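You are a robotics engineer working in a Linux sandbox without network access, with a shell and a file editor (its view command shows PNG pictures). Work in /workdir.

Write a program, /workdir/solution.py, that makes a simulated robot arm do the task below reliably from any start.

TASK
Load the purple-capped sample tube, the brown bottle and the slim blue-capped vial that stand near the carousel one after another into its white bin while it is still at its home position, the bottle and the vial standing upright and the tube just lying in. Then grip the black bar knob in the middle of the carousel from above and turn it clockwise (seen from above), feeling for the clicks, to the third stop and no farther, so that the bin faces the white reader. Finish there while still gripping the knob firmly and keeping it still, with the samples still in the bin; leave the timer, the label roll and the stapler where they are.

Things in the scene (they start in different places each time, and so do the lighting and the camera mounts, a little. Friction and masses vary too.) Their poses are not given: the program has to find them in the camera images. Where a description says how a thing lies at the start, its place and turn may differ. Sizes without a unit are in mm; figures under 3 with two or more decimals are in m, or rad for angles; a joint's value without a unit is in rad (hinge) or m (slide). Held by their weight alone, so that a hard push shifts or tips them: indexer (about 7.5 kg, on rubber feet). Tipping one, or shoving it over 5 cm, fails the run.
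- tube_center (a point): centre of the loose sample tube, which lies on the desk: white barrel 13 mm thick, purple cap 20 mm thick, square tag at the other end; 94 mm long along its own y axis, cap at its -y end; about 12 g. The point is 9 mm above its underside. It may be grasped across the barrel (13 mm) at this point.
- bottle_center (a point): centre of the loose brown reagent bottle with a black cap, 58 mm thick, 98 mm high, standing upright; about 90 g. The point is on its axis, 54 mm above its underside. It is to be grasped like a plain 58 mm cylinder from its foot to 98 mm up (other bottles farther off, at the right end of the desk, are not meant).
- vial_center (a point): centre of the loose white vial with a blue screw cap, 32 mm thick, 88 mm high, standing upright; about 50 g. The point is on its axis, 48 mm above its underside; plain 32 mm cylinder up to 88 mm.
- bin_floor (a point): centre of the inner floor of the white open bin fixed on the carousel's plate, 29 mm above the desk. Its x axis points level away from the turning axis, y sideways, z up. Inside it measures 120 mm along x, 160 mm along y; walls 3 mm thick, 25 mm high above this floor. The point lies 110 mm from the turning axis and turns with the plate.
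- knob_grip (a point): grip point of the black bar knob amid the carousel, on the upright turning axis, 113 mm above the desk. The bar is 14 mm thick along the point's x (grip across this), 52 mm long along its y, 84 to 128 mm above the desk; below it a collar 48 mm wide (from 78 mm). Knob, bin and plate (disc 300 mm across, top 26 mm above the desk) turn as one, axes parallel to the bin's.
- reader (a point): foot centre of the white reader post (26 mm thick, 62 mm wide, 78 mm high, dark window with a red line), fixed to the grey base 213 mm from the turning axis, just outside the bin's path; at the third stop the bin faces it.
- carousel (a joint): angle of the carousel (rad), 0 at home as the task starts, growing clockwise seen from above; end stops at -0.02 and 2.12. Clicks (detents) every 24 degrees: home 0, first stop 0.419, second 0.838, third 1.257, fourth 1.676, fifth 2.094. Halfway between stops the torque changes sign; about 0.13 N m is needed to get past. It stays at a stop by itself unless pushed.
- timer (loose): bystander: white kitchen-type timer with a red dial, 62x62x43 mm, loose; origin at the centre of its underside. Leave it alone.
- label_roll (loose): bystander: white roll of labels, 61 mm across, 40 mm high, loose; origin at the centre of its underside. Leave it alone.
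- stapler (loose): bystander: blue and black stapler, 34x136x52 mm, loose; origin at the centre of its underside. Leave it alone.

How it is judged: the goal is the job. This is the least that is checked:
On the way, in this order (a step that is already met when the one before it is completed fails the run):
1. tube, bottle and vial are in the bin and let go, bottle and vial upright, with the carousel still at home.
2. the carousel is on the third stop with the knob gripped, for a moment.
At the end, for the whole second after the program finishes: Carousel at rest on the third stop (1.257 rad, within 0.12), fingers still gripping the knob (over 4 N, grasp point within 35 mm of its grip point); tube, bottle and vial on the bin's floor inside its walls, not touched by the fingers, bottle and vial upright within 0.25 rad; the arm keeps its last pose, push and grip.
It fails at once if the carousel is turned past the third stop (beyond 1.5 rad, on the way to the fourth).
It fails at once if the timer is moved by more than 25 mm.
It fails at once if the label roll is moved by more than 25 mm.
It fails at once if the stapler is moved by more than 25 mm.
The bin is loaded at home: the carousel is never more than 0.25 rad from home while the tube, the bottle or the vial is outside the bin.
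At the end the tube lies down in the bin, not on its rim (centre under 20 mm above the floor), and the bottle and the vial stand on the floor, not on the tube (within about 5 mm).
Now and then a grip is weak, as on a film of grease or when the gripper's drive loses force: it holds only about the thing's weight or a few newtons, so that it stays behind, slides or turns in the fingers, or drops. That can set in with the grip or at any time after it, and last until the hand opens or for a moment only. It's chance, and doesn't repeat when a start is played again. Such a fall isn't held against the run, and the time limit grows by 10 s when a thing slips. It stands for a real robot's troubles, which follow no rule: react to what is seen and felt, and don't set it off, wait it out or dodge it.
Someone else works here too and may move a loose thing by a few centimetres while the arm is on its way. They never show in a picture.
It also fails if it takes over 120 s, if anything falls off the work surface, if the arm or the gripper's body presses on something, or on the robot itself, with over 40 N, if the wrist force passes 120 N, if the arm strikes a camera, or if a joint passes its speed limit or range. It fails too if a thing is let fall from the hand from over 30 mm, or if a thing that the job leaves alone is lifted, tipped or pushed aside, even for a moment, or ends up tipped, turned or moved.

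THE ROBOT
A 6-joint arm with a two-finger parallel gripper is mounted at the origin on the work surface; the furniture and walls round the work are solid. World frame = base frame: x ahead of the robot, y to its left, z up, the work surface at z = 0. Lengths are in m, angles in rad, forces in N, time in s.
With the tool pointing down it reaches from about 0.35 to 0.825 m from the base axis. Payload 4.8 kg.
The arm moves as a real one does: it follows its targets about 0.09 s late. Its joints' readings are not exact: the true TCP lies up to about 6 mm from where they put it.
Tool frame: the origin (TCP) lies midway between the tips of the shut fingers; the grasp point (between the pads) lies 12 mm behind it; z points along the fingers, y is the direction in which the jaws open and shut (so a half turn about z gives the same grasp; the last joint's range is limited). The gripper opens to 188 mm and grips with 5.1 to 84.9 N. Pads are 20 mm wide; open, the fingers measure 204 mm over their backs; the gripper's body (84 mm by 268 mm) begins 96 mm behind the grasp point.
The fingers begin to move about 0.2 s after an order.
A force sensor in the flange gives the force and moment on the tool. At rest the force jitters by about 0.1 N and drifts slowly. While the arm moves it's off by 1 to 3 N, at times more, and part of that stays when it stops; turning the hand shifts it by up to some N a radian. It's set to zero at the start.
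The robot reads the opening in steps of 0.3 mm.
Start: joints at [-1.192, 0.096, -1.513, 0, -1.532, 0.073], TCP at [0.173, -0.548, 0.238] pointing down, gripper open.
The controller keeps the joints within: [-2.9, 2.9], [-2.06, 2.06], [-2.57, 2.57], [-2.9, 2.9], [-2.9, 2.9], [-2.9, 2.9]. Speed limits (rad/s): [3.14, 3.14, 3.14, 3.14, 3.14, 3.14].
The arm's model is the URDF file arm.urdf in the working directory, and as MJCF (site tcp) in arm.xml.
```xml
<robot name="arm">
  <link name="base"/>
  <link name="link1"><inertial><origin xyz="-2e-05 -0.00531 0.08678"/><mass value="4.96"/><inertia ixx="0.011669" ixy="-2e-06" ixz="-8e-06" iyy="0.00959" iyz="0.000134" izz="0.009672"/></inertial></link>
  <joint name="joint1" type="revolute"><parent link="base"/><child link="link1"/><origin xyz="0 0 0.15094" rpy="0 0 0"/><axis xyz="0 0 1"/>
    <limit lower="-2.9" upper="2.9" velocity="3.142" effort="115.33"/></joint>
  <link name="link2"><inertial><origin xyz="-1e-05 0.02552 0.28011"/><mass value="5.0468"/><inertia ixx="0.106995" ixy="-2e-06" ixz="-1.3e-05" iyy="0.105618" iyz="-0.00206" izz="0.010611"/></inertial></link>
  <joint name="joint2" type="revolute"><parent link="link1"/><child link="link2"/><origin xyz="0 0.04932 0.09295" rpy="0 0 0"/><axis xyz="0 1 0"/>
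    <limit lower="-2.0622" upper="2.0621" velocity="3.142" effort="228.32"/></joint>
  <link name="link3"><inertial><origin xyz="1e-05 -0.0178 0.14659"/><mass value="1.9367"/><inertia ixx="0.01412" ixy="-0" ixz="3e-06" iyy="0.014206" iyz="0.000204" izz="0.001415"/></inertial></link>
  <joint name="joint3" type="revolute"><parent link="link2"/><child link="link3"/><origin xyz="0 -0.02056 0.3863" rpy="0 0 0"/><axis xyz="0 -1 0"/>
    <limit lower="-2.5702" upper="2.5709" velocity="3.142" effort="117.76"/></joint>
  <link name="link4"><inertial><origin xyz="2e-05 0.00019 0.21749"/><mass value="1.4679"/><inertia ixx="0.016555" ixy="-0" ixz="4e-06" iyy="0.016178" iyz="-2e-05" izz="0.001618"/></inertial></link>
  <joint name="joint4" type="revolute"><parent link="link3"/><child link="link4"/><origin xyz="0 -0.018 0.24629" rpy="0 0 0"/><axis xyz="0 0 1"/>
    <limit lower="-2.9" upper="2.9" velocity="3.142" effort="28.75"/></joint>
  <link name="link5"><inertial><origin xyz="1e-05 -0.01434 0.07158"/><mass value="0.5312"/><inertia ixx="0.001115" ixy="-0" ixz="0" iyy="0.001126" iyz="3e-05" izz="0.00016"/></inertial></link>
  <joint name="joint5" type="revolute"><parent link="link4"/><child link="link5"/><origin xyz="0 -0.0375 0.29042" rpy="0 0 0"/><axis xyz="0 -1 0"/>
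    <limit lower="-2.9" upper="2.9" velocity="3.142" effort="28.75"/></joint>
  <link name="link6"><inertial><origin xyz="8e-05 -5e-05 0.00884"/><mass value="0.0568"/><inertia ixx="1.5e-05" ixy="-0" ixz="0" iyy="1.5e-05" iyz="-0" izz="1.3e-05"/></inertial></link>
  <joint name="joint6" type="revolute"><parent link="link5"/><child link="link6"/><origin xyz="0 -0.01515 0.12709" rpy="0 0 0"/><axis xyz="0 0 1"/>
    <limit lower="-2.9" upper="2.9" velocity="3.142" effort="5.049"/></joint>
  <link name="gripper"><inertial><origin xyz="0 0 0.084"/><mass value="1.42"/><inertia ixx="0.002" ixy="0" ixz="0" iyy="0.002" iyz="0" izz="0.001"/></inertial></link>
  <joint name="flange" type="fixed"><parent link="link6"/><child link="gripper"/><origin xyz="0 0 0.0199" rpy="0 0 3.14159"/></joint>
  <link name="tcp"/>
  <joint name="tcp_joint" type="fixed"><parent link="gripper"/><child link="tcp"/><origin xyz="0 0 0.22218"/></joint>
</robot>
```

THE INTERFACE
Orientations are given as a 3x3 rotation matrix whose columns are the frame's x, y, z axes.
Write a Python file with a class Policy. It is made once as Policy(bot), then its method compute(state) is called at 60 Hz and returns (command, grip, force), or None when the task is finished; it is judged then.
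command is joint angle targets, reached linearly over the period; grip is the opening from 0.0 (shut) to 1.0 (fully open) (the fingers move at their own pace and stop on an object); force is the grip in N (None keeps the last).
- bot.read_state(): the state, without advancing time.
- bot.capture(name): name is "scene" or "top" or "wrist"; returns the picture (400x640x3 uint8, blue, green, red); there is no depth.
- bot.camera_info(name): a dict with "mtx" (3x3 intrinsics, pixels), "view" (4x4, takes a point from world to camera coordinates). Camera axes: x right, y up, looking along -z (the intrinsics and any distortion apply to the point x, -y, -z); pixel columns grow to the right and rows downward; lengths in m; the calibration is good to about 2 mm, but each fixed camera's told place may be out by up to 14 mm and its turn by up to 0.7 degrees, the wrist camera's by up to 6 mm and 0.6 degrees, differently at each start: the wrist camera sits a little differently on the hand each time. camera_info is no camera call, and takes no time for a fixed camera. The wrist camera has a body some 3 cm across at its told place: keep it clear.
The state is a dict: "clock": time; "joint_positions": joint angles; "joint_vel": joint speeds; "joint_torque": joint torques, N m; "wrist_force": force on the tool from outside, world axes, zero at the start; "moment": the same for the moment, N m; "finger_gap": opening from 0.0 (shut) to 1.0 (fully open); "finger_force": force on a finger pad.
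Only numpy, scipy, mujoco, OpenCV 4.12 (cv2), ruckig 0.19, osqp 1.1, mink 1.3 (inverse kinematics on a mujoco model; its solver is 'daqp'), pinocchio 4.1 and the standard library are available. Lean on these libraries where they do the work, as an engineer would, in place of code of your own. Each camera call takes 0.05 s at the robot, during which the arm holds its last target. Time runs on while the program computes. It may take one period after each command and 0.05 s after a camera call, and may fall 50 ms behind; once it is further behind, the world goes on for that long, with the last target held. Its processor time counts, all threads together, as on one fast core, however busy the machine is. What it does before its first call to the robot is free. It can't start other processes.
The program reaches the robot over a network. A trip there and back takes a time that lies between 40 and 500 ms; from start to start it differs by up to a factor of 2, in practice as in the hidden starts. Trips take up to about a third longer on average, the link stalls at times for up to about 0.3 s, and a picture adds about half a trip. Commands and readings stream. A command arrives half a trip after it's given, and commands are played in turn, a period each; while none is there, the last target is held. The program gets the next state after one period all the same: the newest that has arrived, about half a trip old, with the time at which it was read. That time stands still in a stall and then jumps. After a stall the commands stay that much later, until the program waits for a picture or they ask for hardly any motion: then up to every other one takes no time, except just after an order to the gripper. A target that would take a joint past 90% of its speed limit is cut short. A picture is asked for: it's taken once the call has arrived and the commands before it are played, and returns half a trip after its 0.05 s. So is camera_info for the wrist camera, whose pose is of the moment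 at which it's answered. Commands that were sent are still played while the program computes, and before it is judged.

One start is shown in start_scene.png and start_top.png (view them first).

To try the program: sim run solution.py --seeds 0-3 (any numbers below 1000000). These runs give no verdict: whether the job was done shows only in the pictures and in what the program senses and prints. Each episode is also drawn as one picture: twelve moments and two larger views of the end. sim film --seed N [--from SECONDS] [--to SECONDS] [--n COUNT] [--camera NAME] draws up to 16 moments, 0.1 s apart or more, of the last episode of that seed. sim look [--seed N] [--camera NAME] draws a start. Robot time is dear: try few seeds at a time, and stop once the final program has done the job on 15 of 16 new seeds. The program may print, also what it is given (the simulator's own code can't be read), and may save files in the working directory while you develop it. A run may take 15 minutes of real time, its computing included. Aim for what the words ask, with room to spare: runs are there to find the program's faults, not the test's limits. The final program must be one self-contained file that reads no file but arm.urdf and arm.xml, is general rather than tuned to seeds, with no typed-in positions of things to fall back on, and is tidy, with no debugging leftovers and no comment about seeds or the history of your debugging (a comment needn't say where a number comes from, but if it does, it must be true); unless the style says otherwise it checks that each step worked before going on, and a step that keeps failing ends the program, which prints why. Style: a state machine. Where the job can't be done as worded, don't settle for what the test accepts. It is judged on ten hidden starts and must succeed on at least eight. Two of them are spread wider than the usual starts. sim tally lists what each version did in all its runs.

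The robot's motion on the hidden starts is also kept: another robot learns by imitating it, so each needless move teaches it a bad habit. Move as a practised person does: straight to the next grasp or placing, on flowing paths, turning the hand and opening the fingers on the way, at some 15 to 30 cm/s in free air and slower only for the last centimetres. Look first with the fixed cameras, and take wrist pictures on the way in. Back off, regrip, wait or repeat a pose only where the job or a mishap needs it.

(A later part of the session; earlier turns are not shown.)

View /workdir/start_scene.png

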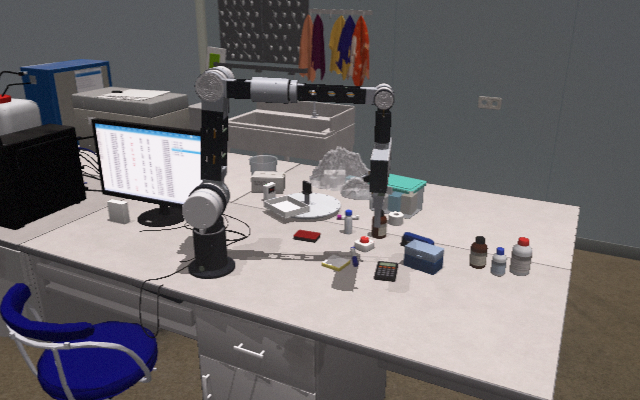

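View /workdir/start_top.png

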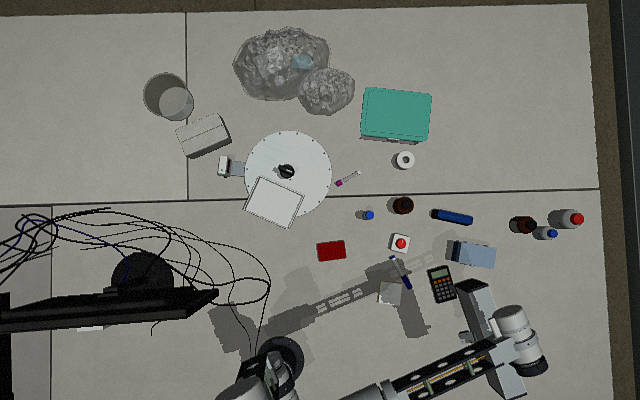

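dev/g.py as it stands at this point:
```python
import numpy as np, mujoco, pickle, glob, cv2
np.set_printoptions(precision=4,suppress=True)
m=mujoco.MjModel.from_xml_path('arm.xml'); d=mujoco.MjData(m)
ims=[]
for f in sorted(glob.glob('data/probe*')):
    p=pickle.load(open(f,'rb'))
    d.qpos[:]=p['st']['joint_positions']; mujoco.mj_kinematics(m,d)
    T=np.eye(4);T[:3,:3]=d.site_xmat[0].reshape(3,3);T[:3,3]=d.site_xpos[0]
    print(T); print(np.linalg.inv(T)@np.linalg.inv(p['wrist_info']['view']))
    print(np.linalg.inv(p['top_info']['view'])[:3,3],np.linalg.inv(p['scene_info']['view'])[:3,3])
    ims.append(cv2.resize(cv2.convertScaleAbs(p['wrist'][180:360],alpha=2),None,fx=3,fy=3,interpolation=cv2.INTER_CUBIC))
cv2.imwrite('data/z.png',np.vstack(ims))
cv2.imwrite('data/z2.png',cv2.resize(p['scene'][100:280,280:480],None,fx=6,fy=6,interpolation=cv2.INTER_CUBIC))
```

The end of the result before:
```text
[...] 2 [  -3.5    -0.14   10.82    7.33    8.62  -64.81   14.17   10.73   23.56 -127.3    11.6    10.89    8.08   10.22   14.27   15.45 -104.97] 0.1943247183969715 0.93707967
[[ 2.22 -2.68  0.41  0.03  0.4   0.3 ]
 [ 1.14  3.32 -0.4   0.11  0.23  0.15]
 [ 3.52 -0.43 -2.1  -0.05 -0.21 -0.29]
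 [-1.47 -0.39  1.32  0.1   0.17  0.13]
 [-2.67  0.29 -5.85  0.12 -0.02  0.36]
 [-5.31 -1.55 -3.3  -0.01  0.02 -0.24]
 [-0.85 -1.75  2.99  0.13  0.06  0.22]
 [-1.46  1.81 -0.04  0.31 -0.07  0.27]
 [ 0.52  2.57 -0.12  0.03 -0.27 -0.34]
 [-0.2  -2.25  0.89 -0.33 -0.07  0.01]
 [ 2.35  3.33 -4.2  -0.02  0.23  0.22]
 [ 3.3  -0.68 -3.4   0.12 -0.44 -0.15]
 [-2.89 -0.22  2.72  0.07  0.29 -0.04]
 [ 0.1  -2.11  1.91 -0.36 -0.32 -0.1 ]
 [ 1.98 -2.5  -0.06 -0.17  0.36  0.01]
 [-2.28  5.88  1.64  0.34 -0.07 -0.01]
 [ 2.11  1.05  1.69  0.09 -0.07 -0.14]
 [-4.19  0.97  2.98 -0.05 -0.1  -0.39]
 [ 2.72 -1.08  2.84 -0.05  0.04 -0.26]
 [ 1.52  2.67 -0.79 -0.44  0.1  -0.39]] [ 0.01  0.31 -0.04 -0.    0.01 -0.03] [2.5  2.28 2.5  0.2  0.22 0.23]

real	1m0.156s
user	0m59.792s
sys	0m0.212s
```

```bash
cd /workdir; python3 -c "
import cv2,numpy as np
S=[20,40,41,6,15,23,25,32]
ims=[cv2.imread(f'data/top_{i}.png') for i in S]
c=[cv2.resize(i[120:280,190:500],None,fx=3,fy=3,interpolation=cv2.INTER_CUBIC) for i in ims]
cv2.imwrite('data/z.png',np.vstack([np.hstack(c[r*2:r*2+2]) for r in range(4)]))
"
```

View /workdir/data/z.png

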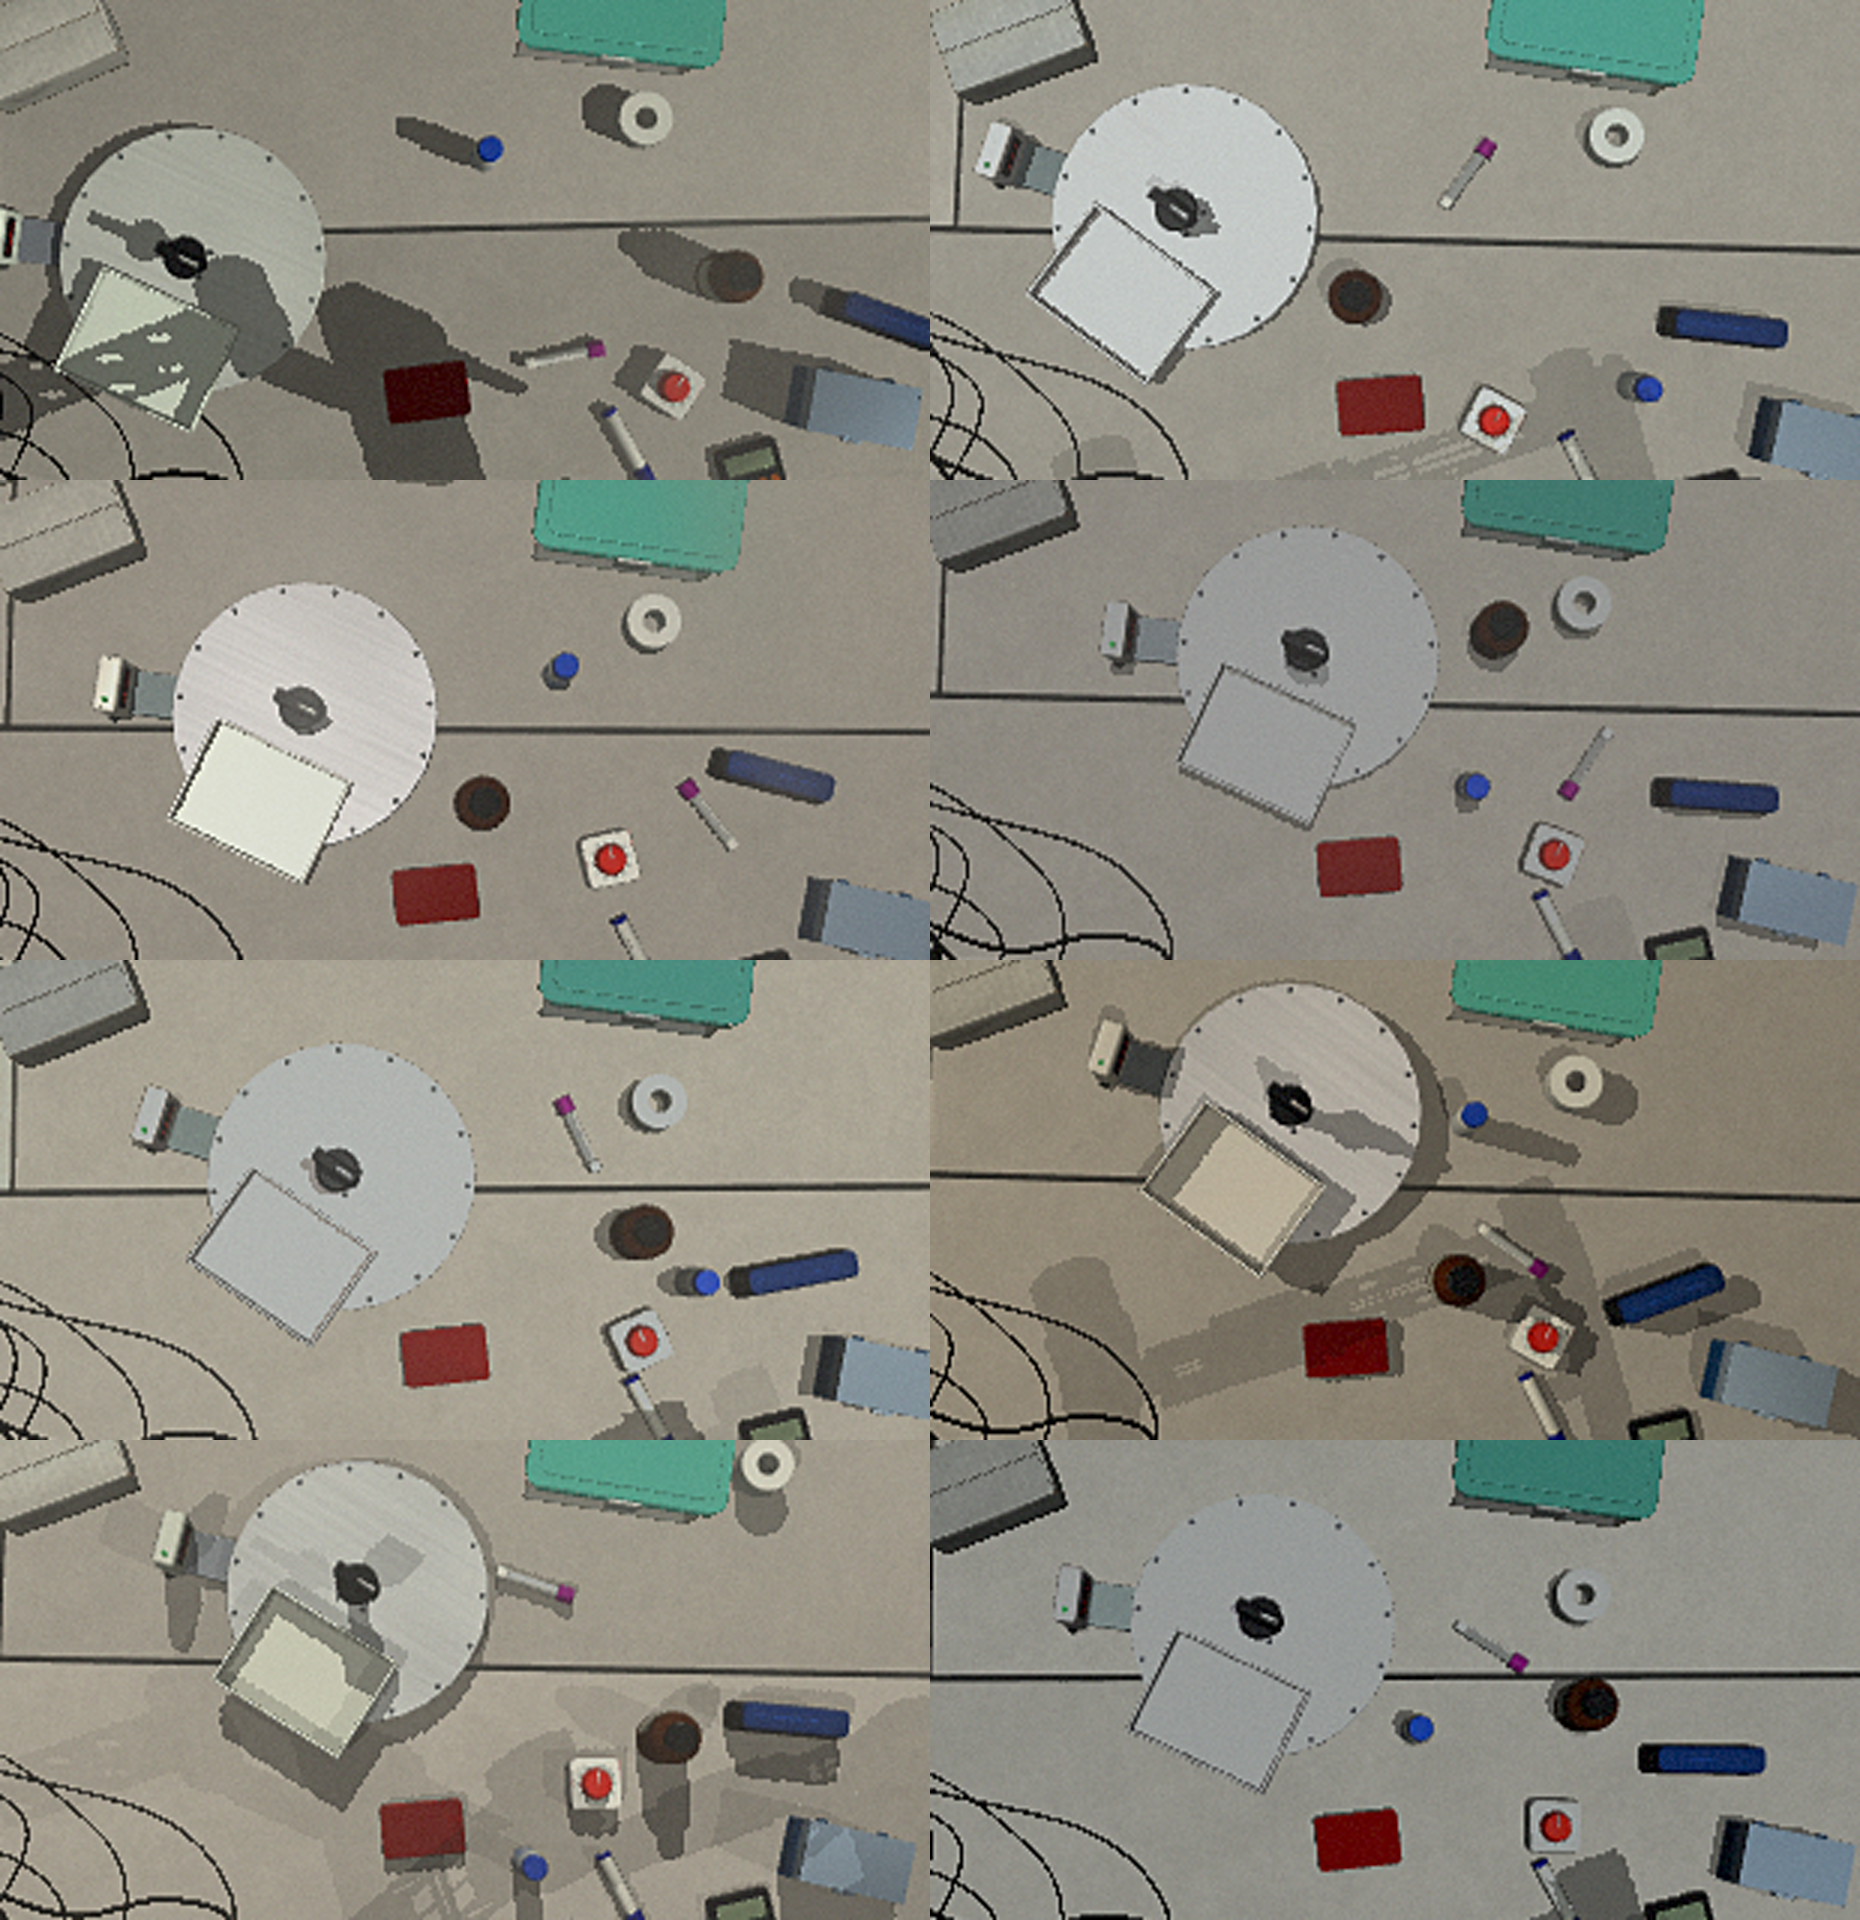

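```bash
cd /workdir; cat > dev/p1.py <<'E'
"""Load the tube, the bottle and the vial into the carousel's bin, then turn it to the third stop.

The top camera gives a first map of the desk. The wrist camera, calibrated on the robot's own
fingers, corrects that map on the way in to each grasp and each placing. Everything is located by
fitting the outline of a solid model to the picture. `Policy` is the state machine; it relies on
`Scene` (what is where), the plan_* functions (where the hand goes) and `Arm` (moving and feeling).

Lengths are in m and angles in rad. A `frame` is a 4x4 matrix. A hand `pose` is
[x, y, z, yaw, pitch, roll] of the TCP, with zero pitch and roll when the fingers point down.
"""
from collections import Counter, deque, namedtuple
from dataclasses import dataclass
from enum import Enum, auto
from itertools import product
from pathlib import Path

import cv2
import mink
import mujoco
import numpy as np
import ruckig
from scipy.optimize import least_squares
from scipy.spatial import cKDTree
from scipy.spatial.transform import Rotation

MM = 1e-3
DT = 1 / 60
UP = np.array([0.0, 0.0, 1.0])

# Hand and arm
FULL_OPENING = 188 * MM
PAD_DEPTH = 12 * MM             # grasp point behind the TCP
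REACH = (0.28, 0.86)            # things outside this ring round the base are not ours

# Carousel, in a frame on the desk under its axis with x towards the bin
STOP = np.radians(24)
GOAL_STOP = 3
PLATE_RADIUS, PLATE_TOP = 150 * MM, 26 * MM
DOT_RING = 143 * MM             # the plate carries one dark dot per stop on this radius
BIN_CENTRE = np.array([110, 0]) * MM
BIN_HALF = np.array([60, 80]) * MM
BIN_FLOOR, BIN_TOP, BIN_WALL = 29 * MM, 54 * MM, 3 * MM
READER_DISTANCE, READER_TOP = 213 * MM, 78 * MM
KNOB_THICKNESS, KNOB_GRIP_HEIGHT, KNOB_TOP = 14 * MM, 113 * MM, 128 * MM
KNOB_OPENING, KNOB_FORCE = 40 * MM, 40.0

# Surroundings
CLUTTER_TOP = 52 * MM           # the stapler, tallest of the bystanders
STORAGE_BOX_TOP = 130 * MM      # the teal-lidded box, which the gripper's body can reach


# ---------------------------------------------------------------------------------- geometry

def make_frame(position, rotation=np.eye(3)):
    frame = np.eye(4)
    frame[:3, :3], frame[:3, 3] = rotation, position
    return frame


def level_frame(position, yaw):
    c, s = np.cos(yaw), np.sin(yaw)
    return make_frame(position, [[c, -s, 0], [s, c, 0], [0, 0, 1]])


def lying_frame(position, heading):
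    """Frame whose z axis is level and points along `heading`."""
    c, s = np.cos(heading), np.sin(heading)
    return make_frame(position, [[0, -s, c], [0, c, s], [-1, 0, 0]])


def hand_frame(pose):
    return make_frame(pose[:3], Rotation.from_euler("ZYX", pose[3:] + [0, 0, np.pi]).as_matrix())


def transform(frame, points):
    return points @ frame[:3, :3].T + frame[:3, 3]


def heading_of(vector):
    return np.arctan2(vector[1], vector[0])


def direction(heading):
    return np.array([np.cos(heading), np.sin(heading), 0.0])


def wrap(angle, period=2 * np.pi):
    return (angle + period / 2) % period - period / 2


def cylinder(radius, bottom, top, sides=32):
    """Vertices of an upright cylinder given in mm."""
    angles = (np.arange(sides) + 0.5) * 2 * np.pi / sides
    return np.array([(radius * np.cos(a), radius * np.sin(a), z)
                     for a in angles for z in (bottom, top)]) * MM


def box(xs, ys, zs):
    """Vertices of a box given by its limits in mm."""
    return np.array(list(product(xs, ys, zs))) * MM


# ------------------------------------------------------------------------------ solid models

# A convex solid. Its tone weighs blue, green and red so that it outshines what is around it.
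Part = namedtuple("Part", "vertices tone")
DARK = (-0.4, -0.5, -0.1)
BLACK = (0.3, 0.3, -1.0)
BROWN = (-0.5, -0.6, 0.6)
PURPLE = (0.5, -1.0, 0.5)
BLUE = (1.0, -0.5, -0.5)
WHITE = (0.7, 0.7, 0.7)         # may look lighter or darker than the desk

KNOB_PARTS = [Part(box((-7, 7), (-25.5, 25.5), (84, 127.5)), DARK), Part(cylinder(24, 78, 84), DARK)]
BIN_PARTS = [Part(box((47, 173), (-83, 83), (53, 54)), WHITE)]


def hand_parts(gap):
    """What the wrist camera sees of the hand, in the tool frame."""
    half = gap / 2 / MM
    parts = [Part(box((0, 25.3), (-134, 134), (-140, -127.3)), DARK)]
    for side in (-1, 1):
        pad = box((-9.1, 9.1), (half - 0.15, half + 2.2), (-69, -3.5))
        back = np.vstack([box((-9, 10.4), (half + 2.2, half + 7.05), [-3.5]),
                          box((-9, 9.7), (half + 2.2, half + 11.3), [-64.8])])
        root = box((-15, 15.9), (half + 2.2, half + 11), (-105, -64.8))
        carriage = box((-15, 17.2), (half + 2.2, half + 40), (-125, -105))
        parts += [Part(solid * [1, side, 1], DARK) for solid in (pad, back, root, carriage)]
    return parts


@dataclass(eq=False)
class Sample:
    """A thing to load. Its frame is at mid length with z from its foot to its cap."""
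    name: str
    parts: list
    length: float
    radius: float               # also the height of its axis when it lies
    width: float                # between the pads
    force: float
    stands: bool                # belongs upright in the bin
    colour: str                 # the patch of colour by which it is spotted ...
    patch_radius: float
    patch_offset: float         # ... and where that is along its axis
    slot: tuple                 # its preferred place, from the middle of the bin
    frame: np.ndarray = None
    loaded: bool = False        # believed to be in the bin ...
    confirmed: bool = False     # ... and seen there

    @property
    def centre(self):
        return self.frame[:3, 3]

    @property
    def axis(self):
        return self.frame[:3, 2]

    @property
    def upright(self):
        return self.axis[2] > 0.7

    def hull(self):
        """Points all over its outside, in its own frame."""
        return np.vstack([cylinder(self.radius / MM, -z, z, 12)
                          for z in np.array([0.1, 0.3, 0.5]) * self.length / MM])


def make_samples():
    tube = Sample("tube", [Part(cylinder(10, 28, 47, 8), PURPLE),
                           Part(box((-6, 6), (-6, 6), (-47, -36.5)), WHITE),
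                           Part(cylinder(6.5, -36.5, 28, 16), WHITE)],
                  length=94 * MM, radius=9 * MM, width=13 * MM, force=12.0, stands=False,
                  colour="purple", patch_radius=10 * MM, patch_offset=37.5 * MM, slot=(0, 49 * MM))
    bottle = Sample("bottle", [Part(cylinder(16.5, 33, 49), BLACK),
                               Part(np.vstack([cylinder(29, 10, 22), cylinder(16, 22, 33)]), BROWN)],
                    length=98 * MM, radius=29 * MM, width=58 * MM, force=22.0, stands=True,
                    colour="brown", patch_radius=29 * MM, patch_offset=20 * MM, slot=(-18 * MM, -39 * MM))
    vial = Sample("vial", [Part(cylinder(13.8, 30, 44), BLUE)],
                  length=88 * MM, radius=16 * MM, width=32 * MM, force=16.0, stands=True,
                  colour="blue", patch_radius=14 * MM, patch_offset=38 * MM, slot=(32 * MM, 8 * MM))
    return [tube, bottle, vial]


# ------------------------------------------------------------------------------------ vision

Outline = namedtuple("Outline", "points pixels normals tones part seen")
Fit = namedtuple("Fit", "score frame")


class Picture:
    """A white-balanced image with its camera (frame: x right, y down, z ahead)."""

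    def __init__(self, image, intrinsics, camera):
        pixels = image[::4, ::4].reshape(-1, 3).astype(np.float32)
        grey = pixels.mean(axis=1)
        desk = np.median(pixels[grey >= np.median(grey)], axis=0)
        self.brightness = desk.mean()
        self.image = cv2.GaussianBlur(image * (self.brightness / desk), (0, 0), 0.6)
        self.grey = cv2.transform(self.image, np.full((1, 3), 1 / 3))
        self.focal, self.principal = intrinsics[0, 0], intrinsics[:2, 2]
        self.camera = camera
        self.hidden = np.zeros(image.shape[:2], np.uint8)

    def project(self, points):
        local = (points - self.camera[:3, 3]) @ self.camera[:3, :3]
        return local[..., :2] / np.maximum(local[..., 2:], 0.02) * self.focal + self.principal

    def lift(self, pixels, height):
        """The points at `height` that these pixels see."""
        rays = np.insert((pixels - self.principal) / self.focal, 2, 1, axis=-1) @ self.camera[:3, :3].T
        return self.camera[:3, 3] + rays * (height - self.camera[2, 3]) / rays[..., 2:]

    def scale(self, height):
        """Pixels per metre at `height`."""
        return self.focal / (self.camera[2, 3] - height)

    def hide(self, solids, frame):
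        """Mark what these solids cover as out of sight."""
        for vertices in solids:
            hull = cv2.convexHull(self.project(transform(frame, vertices)).round().astype(np.int32))
            cv2.fillConvexPoly(self.hidden, hull, 1)
            cv2.polylines(self.hidden, [hull], True, 1, 5)

    def in_sight(self, pixels):
        size = np.array(self.hidden.shape[::-1])
        column, row = np.clip(pixels.round().astype(int), 0, size - 1).T
        return np.all((pixels > 2) & (pixels < size - 3), axis=-1) & (self.hidden[row, column] == 0)

    def outline(self, parts, frame):
        """Evenly spaced points on the model's silhouette; earlier parts cover later ones."""
        spacing = np.clip(3 * MM * self.scale(frame[2, 3]), 1.5, 4)
        hulls = []
        for part in parts:
            pixels = self.project(transform(frame, part.vertices))
            order = cv2.convexHull(pixels.astype(np.float32), returnPoints=False)[:, 0]
            order = np.append(order, order[0])
            edges = np.diff(pixels[order], axis=0)
            lengths = np.hypot(*edges.T) + 1e-9
            normals = edges[:, ::-1] * [1, -1] / lengths[:, None]
            hulls.append((part.vertices[order], lengths, normals, (pixels[order[1:]] * normals).sum(1)))
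        pieces = []
        for i, (vertices, lengths, normals, _) in enumerate(hulls):
            ends = np.cumsum(lengths)
            along = np.arange(spacing / 2, ends[-1], spacing)
            edge = np.searchsorted(ends, along)
            share = ((ends[edge] - along) / lengths[edge])[:, None]
            points = vertices[edge] * share + vertices[edge + 1] * (1 - share)
            pixels = self.project(transform(frame, points))
            keep = np.ones(len(points), bool)
            for j, (_, _, other_normals, limits) in enumerate(hulls):
                if j < i or (j > i and parts[j].tone == parts[i].tone):
                    keep &= ((pixels + normals[edge]) @ other_normals.T - limits).max(axis=1) > 0
            pieces.append((points[keep], pixels[keep], normals[edge][keep],
                           np.tile(parts[i].tone, (keep.sum(), 1)), np.full(keep.sum(), i)))
        columns = [np.concatenate(column) for column in zip(*pieces)]
        seen = self.in_sight(columns[1])
        return Outline(*[column[seen] for column in columns], seen.mean())

    def edges(self, outline, reach):
        """Offset (px) and trust (0..1) of the best edge within `reach` px of each outline point."""
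        offsets = np.arange(-np.ceil(reach) - 1, np.ceil(reach) + 1.1, 0.5)
        probes = (outline.pixels[:, None] + outline.normals[:, None] * offsets[:, None]).astype(np.float32)
        colours = cv2.remap(self.image, probes, None, cv2.INTER_LINEAR, borderMode=cv2.BORDER_REPLICATE)
        tone = np.einsum("ntc,nc->nt", colours, outline.tones)
        drop, offsets = tone[:, :-4] - tone[:, 4:], offsets[2:-2]
        drop = np.where(np.all(outline.tones == WHITE, axis=1)[:, None], np.abs(drop), drop)
        best = np.argmax(drop * (1 - 0.6 * np.abs(offsets) / offsets[-1]), axis=1)
        rows, best = np.arange(len(best)), np.clip(best, 1, len(offsets) - 2)
        before, peak, after = (drop[rows, best + k] for k in (-1, 0, 1))
        vertex = np.clip((after - before) / np.maximum(4 * peak - 2 * (before + after), 1e-6), -1, 1)
        contrast = peak / (colours[rows, best + 2].mean(axis=1) + 25)
        return offsets[best] + vertex / 2, np.clip((contrast - 0.04) / 0.12, 0, 1)

    def score(self, parts, frame, tolerance=1.5):
        """Share of the model's outline that the picture shows within `tolerance` px."""
        outline = self.outline(parts, frame)
        if outline.seen < 0.3:
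            return 0.0
        offsets, trust = self.edges(outline, tolerance + 1)
        hits = trust * (np.abs(offsets) <= tolerance)
        first = outline.part == 0
        if first.all() or not first.any():
            return hits.mean() * first.any()
        return (hits[first].mean() + hits[~first].mean()) / 2

    def fit(self, parts, frame, sigma, reach):
        """Move the model onto the edges found within `reach` px of it.

        `sigma` is how far it may be off: three shifts and three turns about world axes; 0 locks one.
        """
        sigma = np.asarray(sigma, float)
        free = np.flatnonzero(sigma)

        def moved(steps):
            change = np.zeros(6)
            change[free] = steps * sigma[free]
            return make_frame(frame[:3, 3] + change[:3], cv2.Rodrigues(change[3:])[0] @ frame[:3, :3])

        def misfit(steps, outline, targets, trust):
            errors = self.project(transform(moved(steps), outline.points)) - targets
            return np.append(trust * (errors * outline.normals).sum(axis=1), steps)

        steps = np.zeros(len(free))
        for radius in np.geomspace(max(reach, 2), 2, 4):
            outline = self.outline(parts, moved(steps))
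            if len(outline.points) < 8:
                return Fit(0.0, frame)
            offsets, trust = self.edges(outline, radius)
            targets = outline.pixels + outline.normals * offsets[:, None]
            steps = least_squares(misfit, steps, args=(outline, targets, trust), loss="cauchy",
                                  f_scale=radius / 3, max_nfev=6, ftol=1e-3).x
        return Fit(self.score(parts, moved(steps)), moved(steps))

    def colour_mask(self, colour):
        """How surely (0..1) each pixel has this colour, in light, shade or glare."""
        blue, green, red = cv2.split(self.image)
        excess, threshold = {
            "purple": lambda: (np.minimum(red, blue) - green, 0.15),
            "blue": lambda: (blue - np.maximum(red, green), 0.3),
            "brown": lambda: ((red - np.maximum(green, blue)) * (self.grey < 0.8 * self.brightness), 0.08),
            "teal": lambda: (np.minimum(green, blue) - red, 0.2),
        }[colour]()
        return np.clip(excess / (self.grey + 20) / threshold - 0.5, 0, 1) * (self.hidden == 0)

    def patches(self, colour, radius):
        """Pixels at which there is a patch of this colour and about this radius (px), best first."""
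        shrink = max(1, int(radius / 4))
        mask = cv2.resize(self.colour_mask(colour), None, fx=1 / shrink, fy=1 / shrink,
                          interpolation=cv2.INTER_AREA)
        sigma = 0.6 * radius / shrink
        response = cv2.GaussianBlur(mask, (0, 0), sigma) - 0.6 * cv2.GaussianBlur(mask, (0, 0), 2 * sigma)
        return (local_peaks(response, 0.08, 7) + 0.5) * shrink - 0.5

    def dots(self):
        """Sub-pixel centres of small dark dots such as those on the plate."""
        sigma = max(1.0, 2 * MM * self.scale(PLATE_TOP))
        shade = cv2.GaussianBlur(np.log(self.grey + 10), (0, 0), sigma)
        xx, xy, yy = (cv2.Sobel(shade, -1, *order, scale=sigma ** 2 / 4) for order in ((2, 0), (1, 1), (0, 2)))
        roundness = (xx + yy) / 2 - np.sqrt(((xx - yy) / 2) ** 2 + xy ** 2)
        peaks = local_peaks(roundness, 0.012, 5)[:400]
        return peaks[self.in_sight(peaks)]


def local_peaks(response, threshold, window):
    """Sub-pixel (column, row) of the maxima above `threshold`, strongest first."""
    is_peak = (response > threshold) & (response >= cv2.dilate(response, np.ones((window, window))))
    rows, columns = np.array(np.nonzero(is_peak[1:-1, 1:-1])) + 1
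    peak = response[rows, columns]
    shifts = [(after - before) / np.maximum(4 * peak - 2 * (before + after), 1e-9)
              for before, after in ((response[rows, columns - 1], response[rows, columns + 1]),
                                    (response[rows - 1, columns], response[rows + 1, columns]))]
    return np.column_stack([columns + shifts[0], rows + shifts[1]])[np.argsort(-peak)]


def calibrate_wrist_camera(image, intrinsics, mount, gap):
    """Correct the camera's told frame on the hand so that the fingers appear where they do."""
    picture = Picture(image, intrinsics, mount)
    lens = mount[:3, 3]
    parts = [Part(part.vertices - lens, part.tone) for part in hand_parts(gap)]
    fit = picture.fit(parts, make_frame(lens), [3 * MM] * 3 + [0.005] * 3, reach=16)
    return Fit(fit.score, make_frame(lens) @ np.linalg.inv(fit.frame) @ mount)


def find_dot_ring(picture, desk, height_sigma):
    """Carousel frame from the dots on its plate, right up to a whole number of stops; or None."""
    pixels = picture.dots()
    points = picture.lift(pixels, desk + PLATE_TOP)[:, :2]
    if len(points) < 4:
        return None
    ring = np.array([direction(k * STOP) * DOT_RING + PLATE_TOP * UP for k in range(15)])
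    chord = np.linalg.norm(ring[1] - ring[0])
    tree = cKDTree(points)
    pairs = tree.query_pairs(chord + 3 * MM, output_type="ndarray")
    first, second = (points[index] @ [1, 1j] for index in np.vstack([pairs, pairs[:, ::-1]]).T)
    neighbours = np.abs(second - first) > chord - 3 * MM
    if not neighbours.any():
        return None
    spokes = (second - first)[neighbours] / (np.exp(1j * STOP) - 1)
    centres = first[neighbours] - spokes
    expected = centres[:, None] + spokes[:, None] * np.exp(1j * STOP * np.arange(15))
    distances, nearest = tree.query(np.stack([expected.real, expected.imag], axis=-1))
    best = np.argmax(np.clip(1 - (distances / (6 * MM)) ** 2, 0, 1).sum(axis=1))
    matched = distances[best] < 10 * MM

    def misfit(x):
        errors = picture.project(transform(level_frame(x[:3], x[3]), ring[matched])) - pixels[nearest[best, matched]]
        return np.append(errors / 0.5, (x[2] - desk) / height_sigma)

    start = [centres[best].real, centres[best].imag, desk, np.angle(spokes[best])]
    result = least_squares(misfit, start, loss="cauchy", x_scale=[MM, MM, MM, 0.01], max_nfev=25)
    close = np.hypot(*result.fun[:-1].reshape(-1, 2).T) < 3
    return level_frame(result.x[:3], result.x[3]) if close.sum() >= 5 else None


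def face_bin(picture, ring):
    """Turn the dot ring's frame by whole stops until its x axis points at the bin."""
    frames = [ring @ level_frame(np.zeros(3), k * STOP) for k in range(15)]
    return max(frames, key=lambda frame: picture.score(BIN_PARTS, frame, 2) + picture.score(KNOB_PARTS, frame))


def find_storage_box(picture):
    """Corners of the teal lid, or None."""
    mask = (picture.colour_mask("teal") > 0.5).astype(np.uint8)
    contours = cv2.findContours(mask, cv2.RETR_EXTERNAL, cv2.CHAIN_APPROX_SIMPLE)[0]
    lid = max(contours, key=cv2.contourArea, default=None)
    if lid is None or cv2.contourArea(lid) < (0.1 * picture.scale(STORAGE_BOX_TOP)) ** 2:
        return None
    return picture.lift(cv2.boxPoints(cv2.minAreaRect(lid)), STORAGE_BOX_TOP)


def fit_upright(picture, sample, pixel, support, height_sigma):
    """The sample standing on `support` with its coloured patch near `pixel`."""
    middle = support + sample.length / 2
    position = np.append(picture.lift(pixel, middle + sample.patch_offset)[:2], middle)
    reach = 0.5 * sample.patch_radius * picture.scale(middle)
    return picture.fit(sample.parts, make_frame(position), [15 * MM, 15 * MM, height_sigma, 0, 0, 0], reach)


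def fit_lying(picture, sample, pixel, support, height_sigma):
    """The sample lying on `support` with its coloured patch near `pixel`."""
    patch = picture.lift(pixel, support + sample.radius)
    reach = 0.4 * sample.patch_radius * picture.scale(support)
    frames = [lying_frame(patch - direction(heading) * sample.patch_offset, heading)
              for heading in np.radians(np.arange(0, 360, 9))]
    frames.sort(key=lambda frame: -picture.score(sample.parts, frame, max(reach, 1.5)))
    return max((picture.fit(sample.parts, frame, [15 * MM, 15 * MM, height_sigma, 0, 0, 0.2], 1.5 * reach)
                for frame in frames[:3]), key=lambda fit: fit.score)
E
cat > dev/t1.py <<'E'
import sys,time,pickle,glob; sys.path.insert(0,'dev')
from p1 import *
np.set_printoptions(precision=1,suppress=True,linewidth=200); cv2.setNumThreads(1)
p=pickle.load(open(sorted(glob.glob('data/probe*'))[1],'rb'))
F=np.diag([1.,-1,-1,1])
cam=np.linalg.inv(p['top_info']['view'])@F
def draw(z,pic,parts,fr,k,col=(0,0,255)):
    for a in pic.outline(parts,fr).pixels: cv2.circle(z,tuple(((a+.5)*k-.5).round().astype(int)),1,col,-1)
if __name__=='__main__':
  o=[]
  for i in range(48):
    im=cv2.imread(f'data/top_{i}.png');t=time.time();pic=Picture(im,p['top_info']['mtx'],cam);z=cv2.resize(im,None,fx=2,fy=2,interpolation=cv2.INTER_CUBIC)
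    r=find_dot_ring(pic,0,1e-4);s=''
    if r is not None:
        sc=sorted([pic.score(BIN_PARTS,r@level_frame(np.zeros(3),k*STOP),2)+pic.score(KNOB_PARTS,r@level_frame(np.zeros(3),k*STOP)) for k in range(15)])
        r=face_bin(pic,r);draw(z,pic,BIN_PARTS,r,2);s='%s %.0f %.2f/%.2f'%(r[:2,3]*1e3,np.degrees(heading_of(r[:3,0])),sc[-1],sc[-2])
    for sm in make_samples():
        fs=[]
        for px in pic.patches(sm.colour,sm.patch_radius*pic.scale(.05)):
            if not REACH[0]<np.hypot(*pic.lift(px,.05)[:2])<REACH[1]: continue
            fs.append((fit_upright if sm.stands else fit_lying)(pic,sm,px,0,0))
        fs.sort(key=lambda f:-f.score);s+=' %s(%d) %s'%(sm.name,len(fs),' '.join('%.2f'%f.score for f in fs[:2]))
        if fs: draw(z,pic,sm.parts,fs[0].frame,2,(0,255,0))
    print(i,s,find_storage_box(pic) is not None,'%.2fs'%(time.time()-t));o.append(z[220:560,400:960])
  for k in range(2): cv2.imwrite(f'data/z{k}.png',np.vstack([np.hstack(o[k*24+r*4:k*24+r*4+4]) for r in range(6)]))
E
OMP_NUM_THREADS=1 python3 dev/t1.py
```

```text
0  tube(3) 0.85 0.56 bottle(6) 0.95 0.54 vial(12) 1.00 0.80 True 0.35s
1 [678.4 -43.2] 157 1.92/1.07 tube(2) 0.87 0.58 bottle(8) 0.93 0.55 vial(13) 1.00 0.76 True 0.38s
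2  tube(1) 0.88 bottle(8) 0.97 0.58 vial(14) 1.00 0.83 True 0.27s
3 [608.8  10.5] 152 1.65/1.06 tube(2) 0.87 0.54 bottle(7) 0.99 0.58 vial(12) 1.00 0.76 True 0.40s
4 [539.9  64.9] 147 1.97/1.08 tube(1) 0.97 bottle(7) 0.95 0.54 vial(16) 1.00 0.75 True 0.48s
5 [596.6 -56. ] 148 1.64/1.04 tube(1) 0.96 bottle(7) 1.00 0.62 vial(14) 1.00 0.79 True 0.40s
6 [ 626.1 -103.5] 155 1.94/1.13 tube(1) 0.92 bottle(8) 0.87 0.48 vial(12) 1.00 0.80 True 0.48s
7 [674.1 -63.7] 148 1.90/1.04 tube(2) 0.89 0.68 bottle(7) 1.00 0.67 vial(12) 1.00 0.85 True 0.48s
8 [577.   20.4] 155 1.90/1.08 tube(2) 0.96 0.63 bottle(8) 1.00 0.58 vial(11) 1.00 0.85 True 0.53s
9 [  49.4 -457.9] 141 0.92/0.81 tube(1) 0.96 bottle(7) 0.92 0.58 vial(15) 1.00 0.82 True 0.50s
10 [578.9 -18.6] 149 1.49/1.03 tube(1) 0.85 bottle(7) 1.00 0.37 vial(12) 1.00 0.81 True 0.49s
11  tube(1) 0.83 bottle(6) 1.00 0.58 vial(13) 1.00 0.76 True 0.37s
12  tube(2) 0.89 0.64 bottle(8) 0.95 0.59 vial(14) 1.00 0.80 True 0.58s
13 [ 671.4 -103.2] 149 1.92/1.22 tube(1) 0.88 bottle(7) 0.89 0.53 vial(11) 1.00 0.83 True 0.41s
14 [606.8 -39.2] 156 1.39/1.19 tube(2) 0.89 0.38 bottle(7) 0.93 0.57 vial(13) 1.00 0.80 True 0.43s
15 [583.2 -61.2] 145 1.90/1.13 tube(1) 0.92 bottle(7) 0.83 0.49 vial(12) 1.00 0.84 True 0.33s
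16 [639.9 -78. ] 156 1.92/1.10 tube(2) 0.97 0.56 bottle(8) 0.91 0.59 vial(11) 1.00 0.81 True 0.52s
17 [610.1  26.6] 150 2.00/0.97 tube(1) 0.89 bottle(7) 0.99 0.52 vial(10) 1.00 0.80 True 0.39s
18  tube(2) 0.87 0.54 bottle(8) 1.00 0.58 vial(15) 1.00 0.81 True 0.54s
19 [636.2 -58. ] 146 1.61/1.03 tube(1) 0.83 bottle(8) 1.00 0.58 vial(13) 1.00 0.86 True 0.44s
20 [394.2 577.6] -95 0.90/0.86 tube(2) 0.91 0.71 bottle(8) 0.73 0.51 vial(8) 1.00 0.81 True 0.41s
21  tube(1) 0.87 bottle(7) 0.93 0.52 vial(12) 1.00 0.87 True 0.39s
22 [418.2 611. ] -48 0.79/0.73 tube(2) 0.98 0.59 bottle(6) 1.00 0.53 vial(12) 1.00 0.81 True 0.50s
23 [368.3 448.5] -143 1.00/0.95 tube(2) 0.95 0.57 bottle(7) 1.00 0.64 vial(13) 1.00 0.77 True 0.50s
24 [570.6  62.4] 150 1.96/1.05 tube(2) 0.95 0.46 bottle(7) 1.00 0.55 vial(12) 1.00 0.81 True 0.50s
25 [653.  -80.9] 147 1.89/1.23 tube(1) 0.97 bottle(7) 0.85 0.50 vial(11) 1.00 0.79 True 0.40s
26  tube(1) 0.89 bottle(6) 0.99 0.45 vial(11) 1.00 0.77 True 0.34s
27  tube(2) 0.95 0.66 bottle(9) 1.00 0.55 vial(10) 1.00 0.75 True 0.44s
28 [520.   92.9] 146 1.75/1.10 tube(4) 0.95 0.65 bottle(9) 0.89 0.55 vial(13) 1.00 0.85 True 0.68s
29 [548.5  15.6] 149 1.52/1.11 tube(2) 0.88 0.54 bottle(7) 0.95 0.57 vial(15) 1.00 0.80 True 0.56s
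30 [599.3 -31.6] 151 1.93/1.17 tube(1) 0.87 bottle(7) 0.95 0.55 vial(13) 1.00 0.76 True 0.44s
31  tube(3) 0.88 0.68 bottle(8) 1.00 0.56 vial(12) 1.00 0.92 True 0.58s
32 [617.2 -51.1] 154 1.95/1.16 tube(4) 0.95 0.63 bottle(7) 0.96 0.55 vial(12) 1.00 0.75 True 0.68s
33 [325.5 395.3] -170 1.07/1.02 tube(5) 0.91 0.63 bottle(7) 0.96 0.62 vial(13) 1.00 0.77 True 0.49s
34 [553.6 124. ] 154 1.84/0.99 tube(1) 0.90 bottle(8) 0.91 0.47 vial(11) 1.00 0.80 True 0.26s
35 [369.4 525.3] -96 0.74/0.65 tube(1) 0.91 bottle(6) 0.77 0.51 vial(9) 1.00 0.81 True 0.29s
36 [570.3 -27.4] 150 1.69/1.04 tube(1) 0.96 bottle(7) 1.00 0.52 vial(12) 1.00 0.80 True 0.28s
37 [340.5 404.3] -176 1.07/1.06 tube(3) 0.88 0.57 bottle(7) 0.87 0.61 vial(14) 1.00 0.81 True 0.44s
38 [654.9 -96.5] 152 1.66/1.05 tube(1) 0.94 bottle(6) 0.82 0.53 vial(13) 1.00 0.77 True 0.33s
39 [355.8 464.2] -51 0.93/0.92 tube(1) 0.92 bottle(9) 0.89 0.56 vial(13) 1.00 0.76 True 0.37s
40 [582.5  35.4] 143 1.55/1.09 tube(1) 0.95 bottle(7) 1.00 0.53 vial(12) 1.00 0.81 True 0.27s
41 [563.  -22.6] 154 1.51/1.08 tube(2) 0.88 0.50 bottle(6) 1.00 0.40 vial(12) 1.00 0.81 True 0.41s
42 [538.6 101.7] 154 1.70/0.97 tube(1) 0.94 bottle(6) 0.92 0.53 vial(11) 1.00 0.76 True 0.39s
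43 [608.4 -42.3] 156 1.66/1.03 tube(2) 0.82 0.63 bottle(8) 0.91 0.56 vial(13) 1.00 0.75 True 0.61s
44  tube(3) 0.96 0.59 bottle(7) 1.00 0.60 vial(15) 1.00 0.75 True 0.62s
45 [329.4 258. ] 81 0.88/0.84 tube(1) 0.84 bottle(6) 0.88 0.62 vial(10) 1.00 0.80 True 0.25s
46  tube(2) 0.97 0.51 bottle(7) 0.99 0.55 vial(11) 1.00 0.80 True 0.36s
47 [609.7   8.4] 147 1.71/1.17 tube(5) 1.00 0.64 bottle(7) 0.86 0.65 vial(13) 1.00 0.76 True 0.81s
```

```bash
cd /workdir; python3 - <<'E'
s=open('dev/p1.py').read()
a=s.index("def find_dot_ring");b=s.index("def face_bin")
s=s[:a]+'''def find_dot_ring(picture, desk, height_sigma):
    """Carousel frame from the dots on its plate, right up to a whole number of stops; or None."""
    pixels = picture.dots()
    if len(pixels) < MIN_DOTS:
        return None
    tree = cKDTree(picture.lift(pixels, desk + PLATE_TOP)[:, :2])
    spots = tree.data @ [1, 1j]
    turns = np.exp(1j * STOP * np.arange(15))

    def matches(centres, spokes):
        expected = centres[:, None] + spokes[:, None] * turns
        return tree.query(np.stack([expected.real, expected.imag], axis=-1))

    # Each pair that could be neighbouring dots proposes a ring, which then settles on its other dots.
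    chord = DOT_RING * abs(turns[1] - 1)
    pairs = tree.query_pairs(chord + 3 * MM, output_type="ndarray")
    first, second = spots[np.vstack([pairs, pairs[:, ::-1]]).T]
    neighbours = np.abs(second - first) > chord - 3 * MM
    if not neighbours.any():
        return None
    spokes = (second - first)[neighbours] / (turns[1] - 1)
    centres = first[neighbours] - spokes
    for gate in (8 * MM, 4 * MM):
        distances, nearest = matches(centres, spokes)
        weights = (distances < gate) + 1e-6
        weights /= weights.sum(axis=1, keepdims=True)
        arms = turns - (weights * turns).sum(axis=1, keepdims=True)
        spokes = (weights * arms.conj() * spots[nearest]).sum(axis=1) / (weights * np.abs(arms) ** 2).sum(axis=1)
        centres = (weights * (spots[nearest] - spokes[:, None] * turns)).sum(axis=1)
    distances, nearest = matches(centres, spokes)
    support = np.clip(1 - (distances / (2.5 * MM)) ** 2, 0, 1).sum(axis=1)
    support *= np.abs(np.abs(spokes) / DOT_RING - 1) < 0.04
    strays = tree.query_ball_point(np.column_stack([centres.real, centres.imag]), DOT_RING - 15 * MM,
                                   return_length=True)
    best = np.argmax(support * (1 - np.minimum(strays / 120, 0.5)))
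    matched = distances[best] < 3 * MM
    if matched.sum() < MIN_DOTS or not support[best]:
        return None
    ring = np.column_stack([turns.real * DOT_RING, turns.imag * DOT_RING, np.full(15, PLATE_TOP)])[matched]

    def misfit(x):
        errors = picture.project(transform(level_frame(x[:3], x[3]), ring)) - pixels[nearest[best, matched]]
        return np.append(errors / 0.5, (x[2] - desk) / height_sigma)

    start = [centres[best].real, centres[best].imag, desk, np.angle(spokes[best])]
    x = least_squares(misfit, start, loss="soft_l1", x_scale=[MM, MM, MM, 0.01], max_nfev=25).x
    return level_frame(x[:3], x[3])


'''+s[b:]
s=s.replace("BIN_CENTRE =","MIN_DOTS = 5\nBIN_CENTRE =")
s=s.replace("peaks = local_peaks(roundness, 0.012, 5)[:400]\n        return peaks[self.in_sight(peaks)]","peaks = local_peaks(roundness, 0.02, 5)\n        return peaks[self.in_sight(peaks) & within_reach(self.lift(peaks, PLATE_TOP))][:400]")
s=s.replace("def cylinder(","def within_reach(points):\n    distance = np.hypot(points[..., 0], points[..., 1])\n    return (distance > REACH[0]) & (distance < REACH[1])\n\n\ndef cylinder(",1)
s=s.replace("hits = trust * (np.abs(offsets) <= tolerance)","hits = trust * np.clip(1 - (offsets / tolerance) ** 2, 0, 1)")
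s=s.replace("local_peaks(response, 0.08, 7)","local_peaks(response, 0.12, 7)")
open('dev/p1.py','w').write(s)
E
OMP_NUM_THREADS=1 python3 dev/t1.py
```

```text
0 [549.8  43.5] 144 1.62/0.83 tube(1) 0.65 bottle(5) 0.92 0.43 vial(12) 0.94 0.69 True 0.37s
1 [678.5 -43.7] 157 1.66/0.91 tube(1) 0.77 bottle(5) 0.87 0.41 vial(13) 0.88 0.69 True 0.47s
2  tube(1) 0.71 bottle(5) 0.92 0.47 vial(13) 0.93 0.72 True 0.36s
3 [609.5  10.6] 152 1.30/0.69 tube(1) 0.67 bottle(4) 0.93 0.41 vial(11) 0.89 0.70 True 0.41s
4 [540.1  64.9] 147 1.72/0.90 tube(1) 0.83 bottle(5) 0.86 0.43 vial(16) 0.92 0.71 True 0.37s
5 [598.2 -56. ] 149 1.36/0.79 tube(1) 0.84 bottle(5) 0.96 0.47 vial(13) 0.75 0.74 True 0.36s
6 [ 626.2 -102.7] 155 1.58/0.87 tube(1) 0.78 bottle(4) 0.75 0.37 vial(11) 0.86 0.72 True 0.34s
7 [674.1 -64. ] 148 1.62/0.76 tube(1) 0.70 bottle(5) 0.94 0.45 vial(12) 0.92 0.73 True 0.33s
8 [578.7  21.5] 156 1.54/0.82 tube(1) 0.78 bottle(5) 0.90 0.48 vial(11) 0.89 0.74 True 0.34s
9 [673.2 -97.2] 154 1.36/0.77 tube(1) 0.75 bottle(6) 0.86 0.44 vial(15) 0.87 0.70 True 0.46s
10 [581.2 -19.4] 149 1.25/0.80 tube(1) 0.69 bottle(4) 0.94 0.29 vial(12) 0.83 0.71 True 0.37s
11 [561.5  -6.8] 144 1.19/0.83 tube(1) 0.75 bottle(4) 0.92 0.38 vial(12) 0.91 0.71 True 0.36s
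12 [580.6  85.9] 144 1.40/0.84 tube(1) 0.67 bottle(5) 0.87 0.47 vial(14) 0.88 0.74 True 0.43s
13 [ 671.5 -102.7] 149 1.62/0.92 tube(1) 0.75 bottle(5) 0.80 0.38 vial(9) 0.85 0.69 True 0.38s
14 [606.7 -39.5] 156 1.11/0.90 tube(1) 0.65 bottle(5) 0.89 0.44 vial(13) 0.90 0.70 True 0.46s
15 [583.4 -60.9] 145 1.55/0.88 tube(1) 0.73 bottle(5) 0.72 0.35 vial(8) 0.84 0.75 True 0.36s
16 [640.5 -75.4] 155 1.49/0.83 tube(1) 0.80 bottle(5) 0.85 0.44 vial(10) 0.83 0.71 True 0.39s
17 [610.2  26.8] 150 1.71/0.78 tube(1) 0.69 bottle(5) 0.93 0.36 vial(9) 0.90 0.68 True 0.33s
18 [544.3  95.4] 145 1.35/0.61 tube(1) 0.66 bottle(5) 0.97 0.42 vial(14) 0.84 0.72 True 0.38s
19 [637.9 -59.3] 146 1.32/0.79 tube(1) 0.69 bottle(5) 0.92 0.47 vial(11) 0.86 0.78 True 0.38s
20 [534.2 105.6] 155 1.63/0.98 tube(1) 0.68 bottle(4) 0.68 0.32 vial(8) 0.92 0.71 True 0.34s
21 [549.7 100.1] 144 1.38/0.87 tube(1) 0.67 bottle(4) 0.85 0.39 vial(9) 0.93 0.73 True 0.33s
22 [598.7 -49.9] 151 1.47/0.86 tube(1) 0.79 bottle(5) 0.98 0.42 vial(11) 0.81 0.69 True 0.33s
23 [652.2 -84.4] 144 1.33/0.82 tube(1) 0.81 bottle(4) 0.95 0.49 vial(12) 0.92 0.72 True 0.37s
24 [570.7  61.8] 150 1.64/0.83 tube(1) 0.83 bottle(5) 0.94 0.45 vial(10) 0.86 0.72 True 0.37s
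25 [654.2 -79.3] 147 1.31/0.88 tube(1) 0.81 bottle(4) 0.75 0.38 vial(9) 0.91 0.69 True 0.32s
26  tube(1) 0.67 bottle(5) 0.95 0.32 vial(10) 0.89 0.70 True 0.29s
27 [619.3  38.2] 147 1.25/0.78 tube(1) 0.76 bottle(5) 0.92 0.41 vial(10) 0.81 0.71 True 0.39s
28 [519.8  93. ] 146 1.45/0.95 tube(1) 0.75 bottle(5) 0.84 0.40 vial(13) 0.91 0.70 True 0.46s
29 [549.7  16. ] 149 1.26/0.79 tube(1) 0.72 bottle(5) 0.87 0.41 vial(15) 0.91 0.72 True 0.43s
30 [599.  -31.7] 151 1.51/0.84 tube(1) 0.71 bottle(5) 0.88 0.40 vial(12) 0.78 0.71 True 0.45s
31 [586.8  21.4] 147 1.23/0.77 tube(1) 0.68 bottle(5) 0.97 0.43 vial(12) 0.86 0.81 True 0.38s
32 [617.9 -51.9] 154 1.63/0.84 tube(2) 0.83 0.49 bottle(5) 0.84 0.42 vial(10) 0.90 0.71 True 0.44s
33  tube(1) 0.69 bottle(5) 0.92 0.47 vial(12) 0.89 0.73 True 0.34s
34 [554.4 123.7] 154 1.45/0.84 tube(1) 0.71 bottle(4) 0.83 0.35 vial(9) 0.78 0.71 True 0.34s
35 [532.1  63.3] 156 1.61/0.80 tube(1) 0.71 bottle(5) 0.69 0.39 vial(5) 0.83 0.73 True 0.34s
36 [572.  -25.8] 150 1.43/0.82 tube(1) 0.74 bottle(5) 0.97 0.40 vial(12) 0.89 0.69 True 0.42s
37 [559.4  57.2] 152 1.46/0.80 tube(1) 0.74 bottle(5) 0.75 0.46 vial(13) 0.88 0.71 True 0.42s
38 [655.2 -96.7] 152 1.31/0.87 tube(1) 0.78 bottle(5) 0.76 0.43 vial(12) 0.89 0.71 True 0.41s
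39  tube(1) 0.70 bottle(4) 0.83 0.41 vial(12) 0.88 0.69 True 0.34s
40 [582.8  36.1] 143 1.25/0.80 tube(1) 0.71 bottle(5) 0.95 0.39 vial(11) 0.90 0.69 True 0.38s
41 [562.2 -21.7] 154 1.08/0.84 tube(1) 0.73 bottle(4) 0.97 0.26 vial(12) 0.89 0.72 True 0.40s
42 [539.4 102.1] 154 1.15/0.71 tube(1) 0.77 bottle(6) 0.86 0.40 vial(9) 0.81 0.70 True 0.37s
43 [609.1 -42.5] 156 1.32/0.79 tube(1) 0.69 bottle(5) 0.84 0.39 vial(13) 0.82 0.70 True 0.43s
44 [579.4 -48. ] 157 1.65/0.88 tube(1) 0.81 bottle(5) 0.96 0.47 vial(15) 0.88 0.67 True 0.55s
45  tube(1) 0.68 bottle(4) 0.76 0.46 vial(10) 0.90 0.69 True 0.41s
46 [ 685.5 -115.7] 153 1.61/0.89 tube(1) 0.81 bottle(5) 0.92 0.41 vial(11) 0.79 0.74 True 0.50s
47 [609.8   8.8] 147 1.48/0.85 tube(1) 0.82 bottle(5) 0.80 0.48 vial(12) 0.90 0.69 True 0.52s
```

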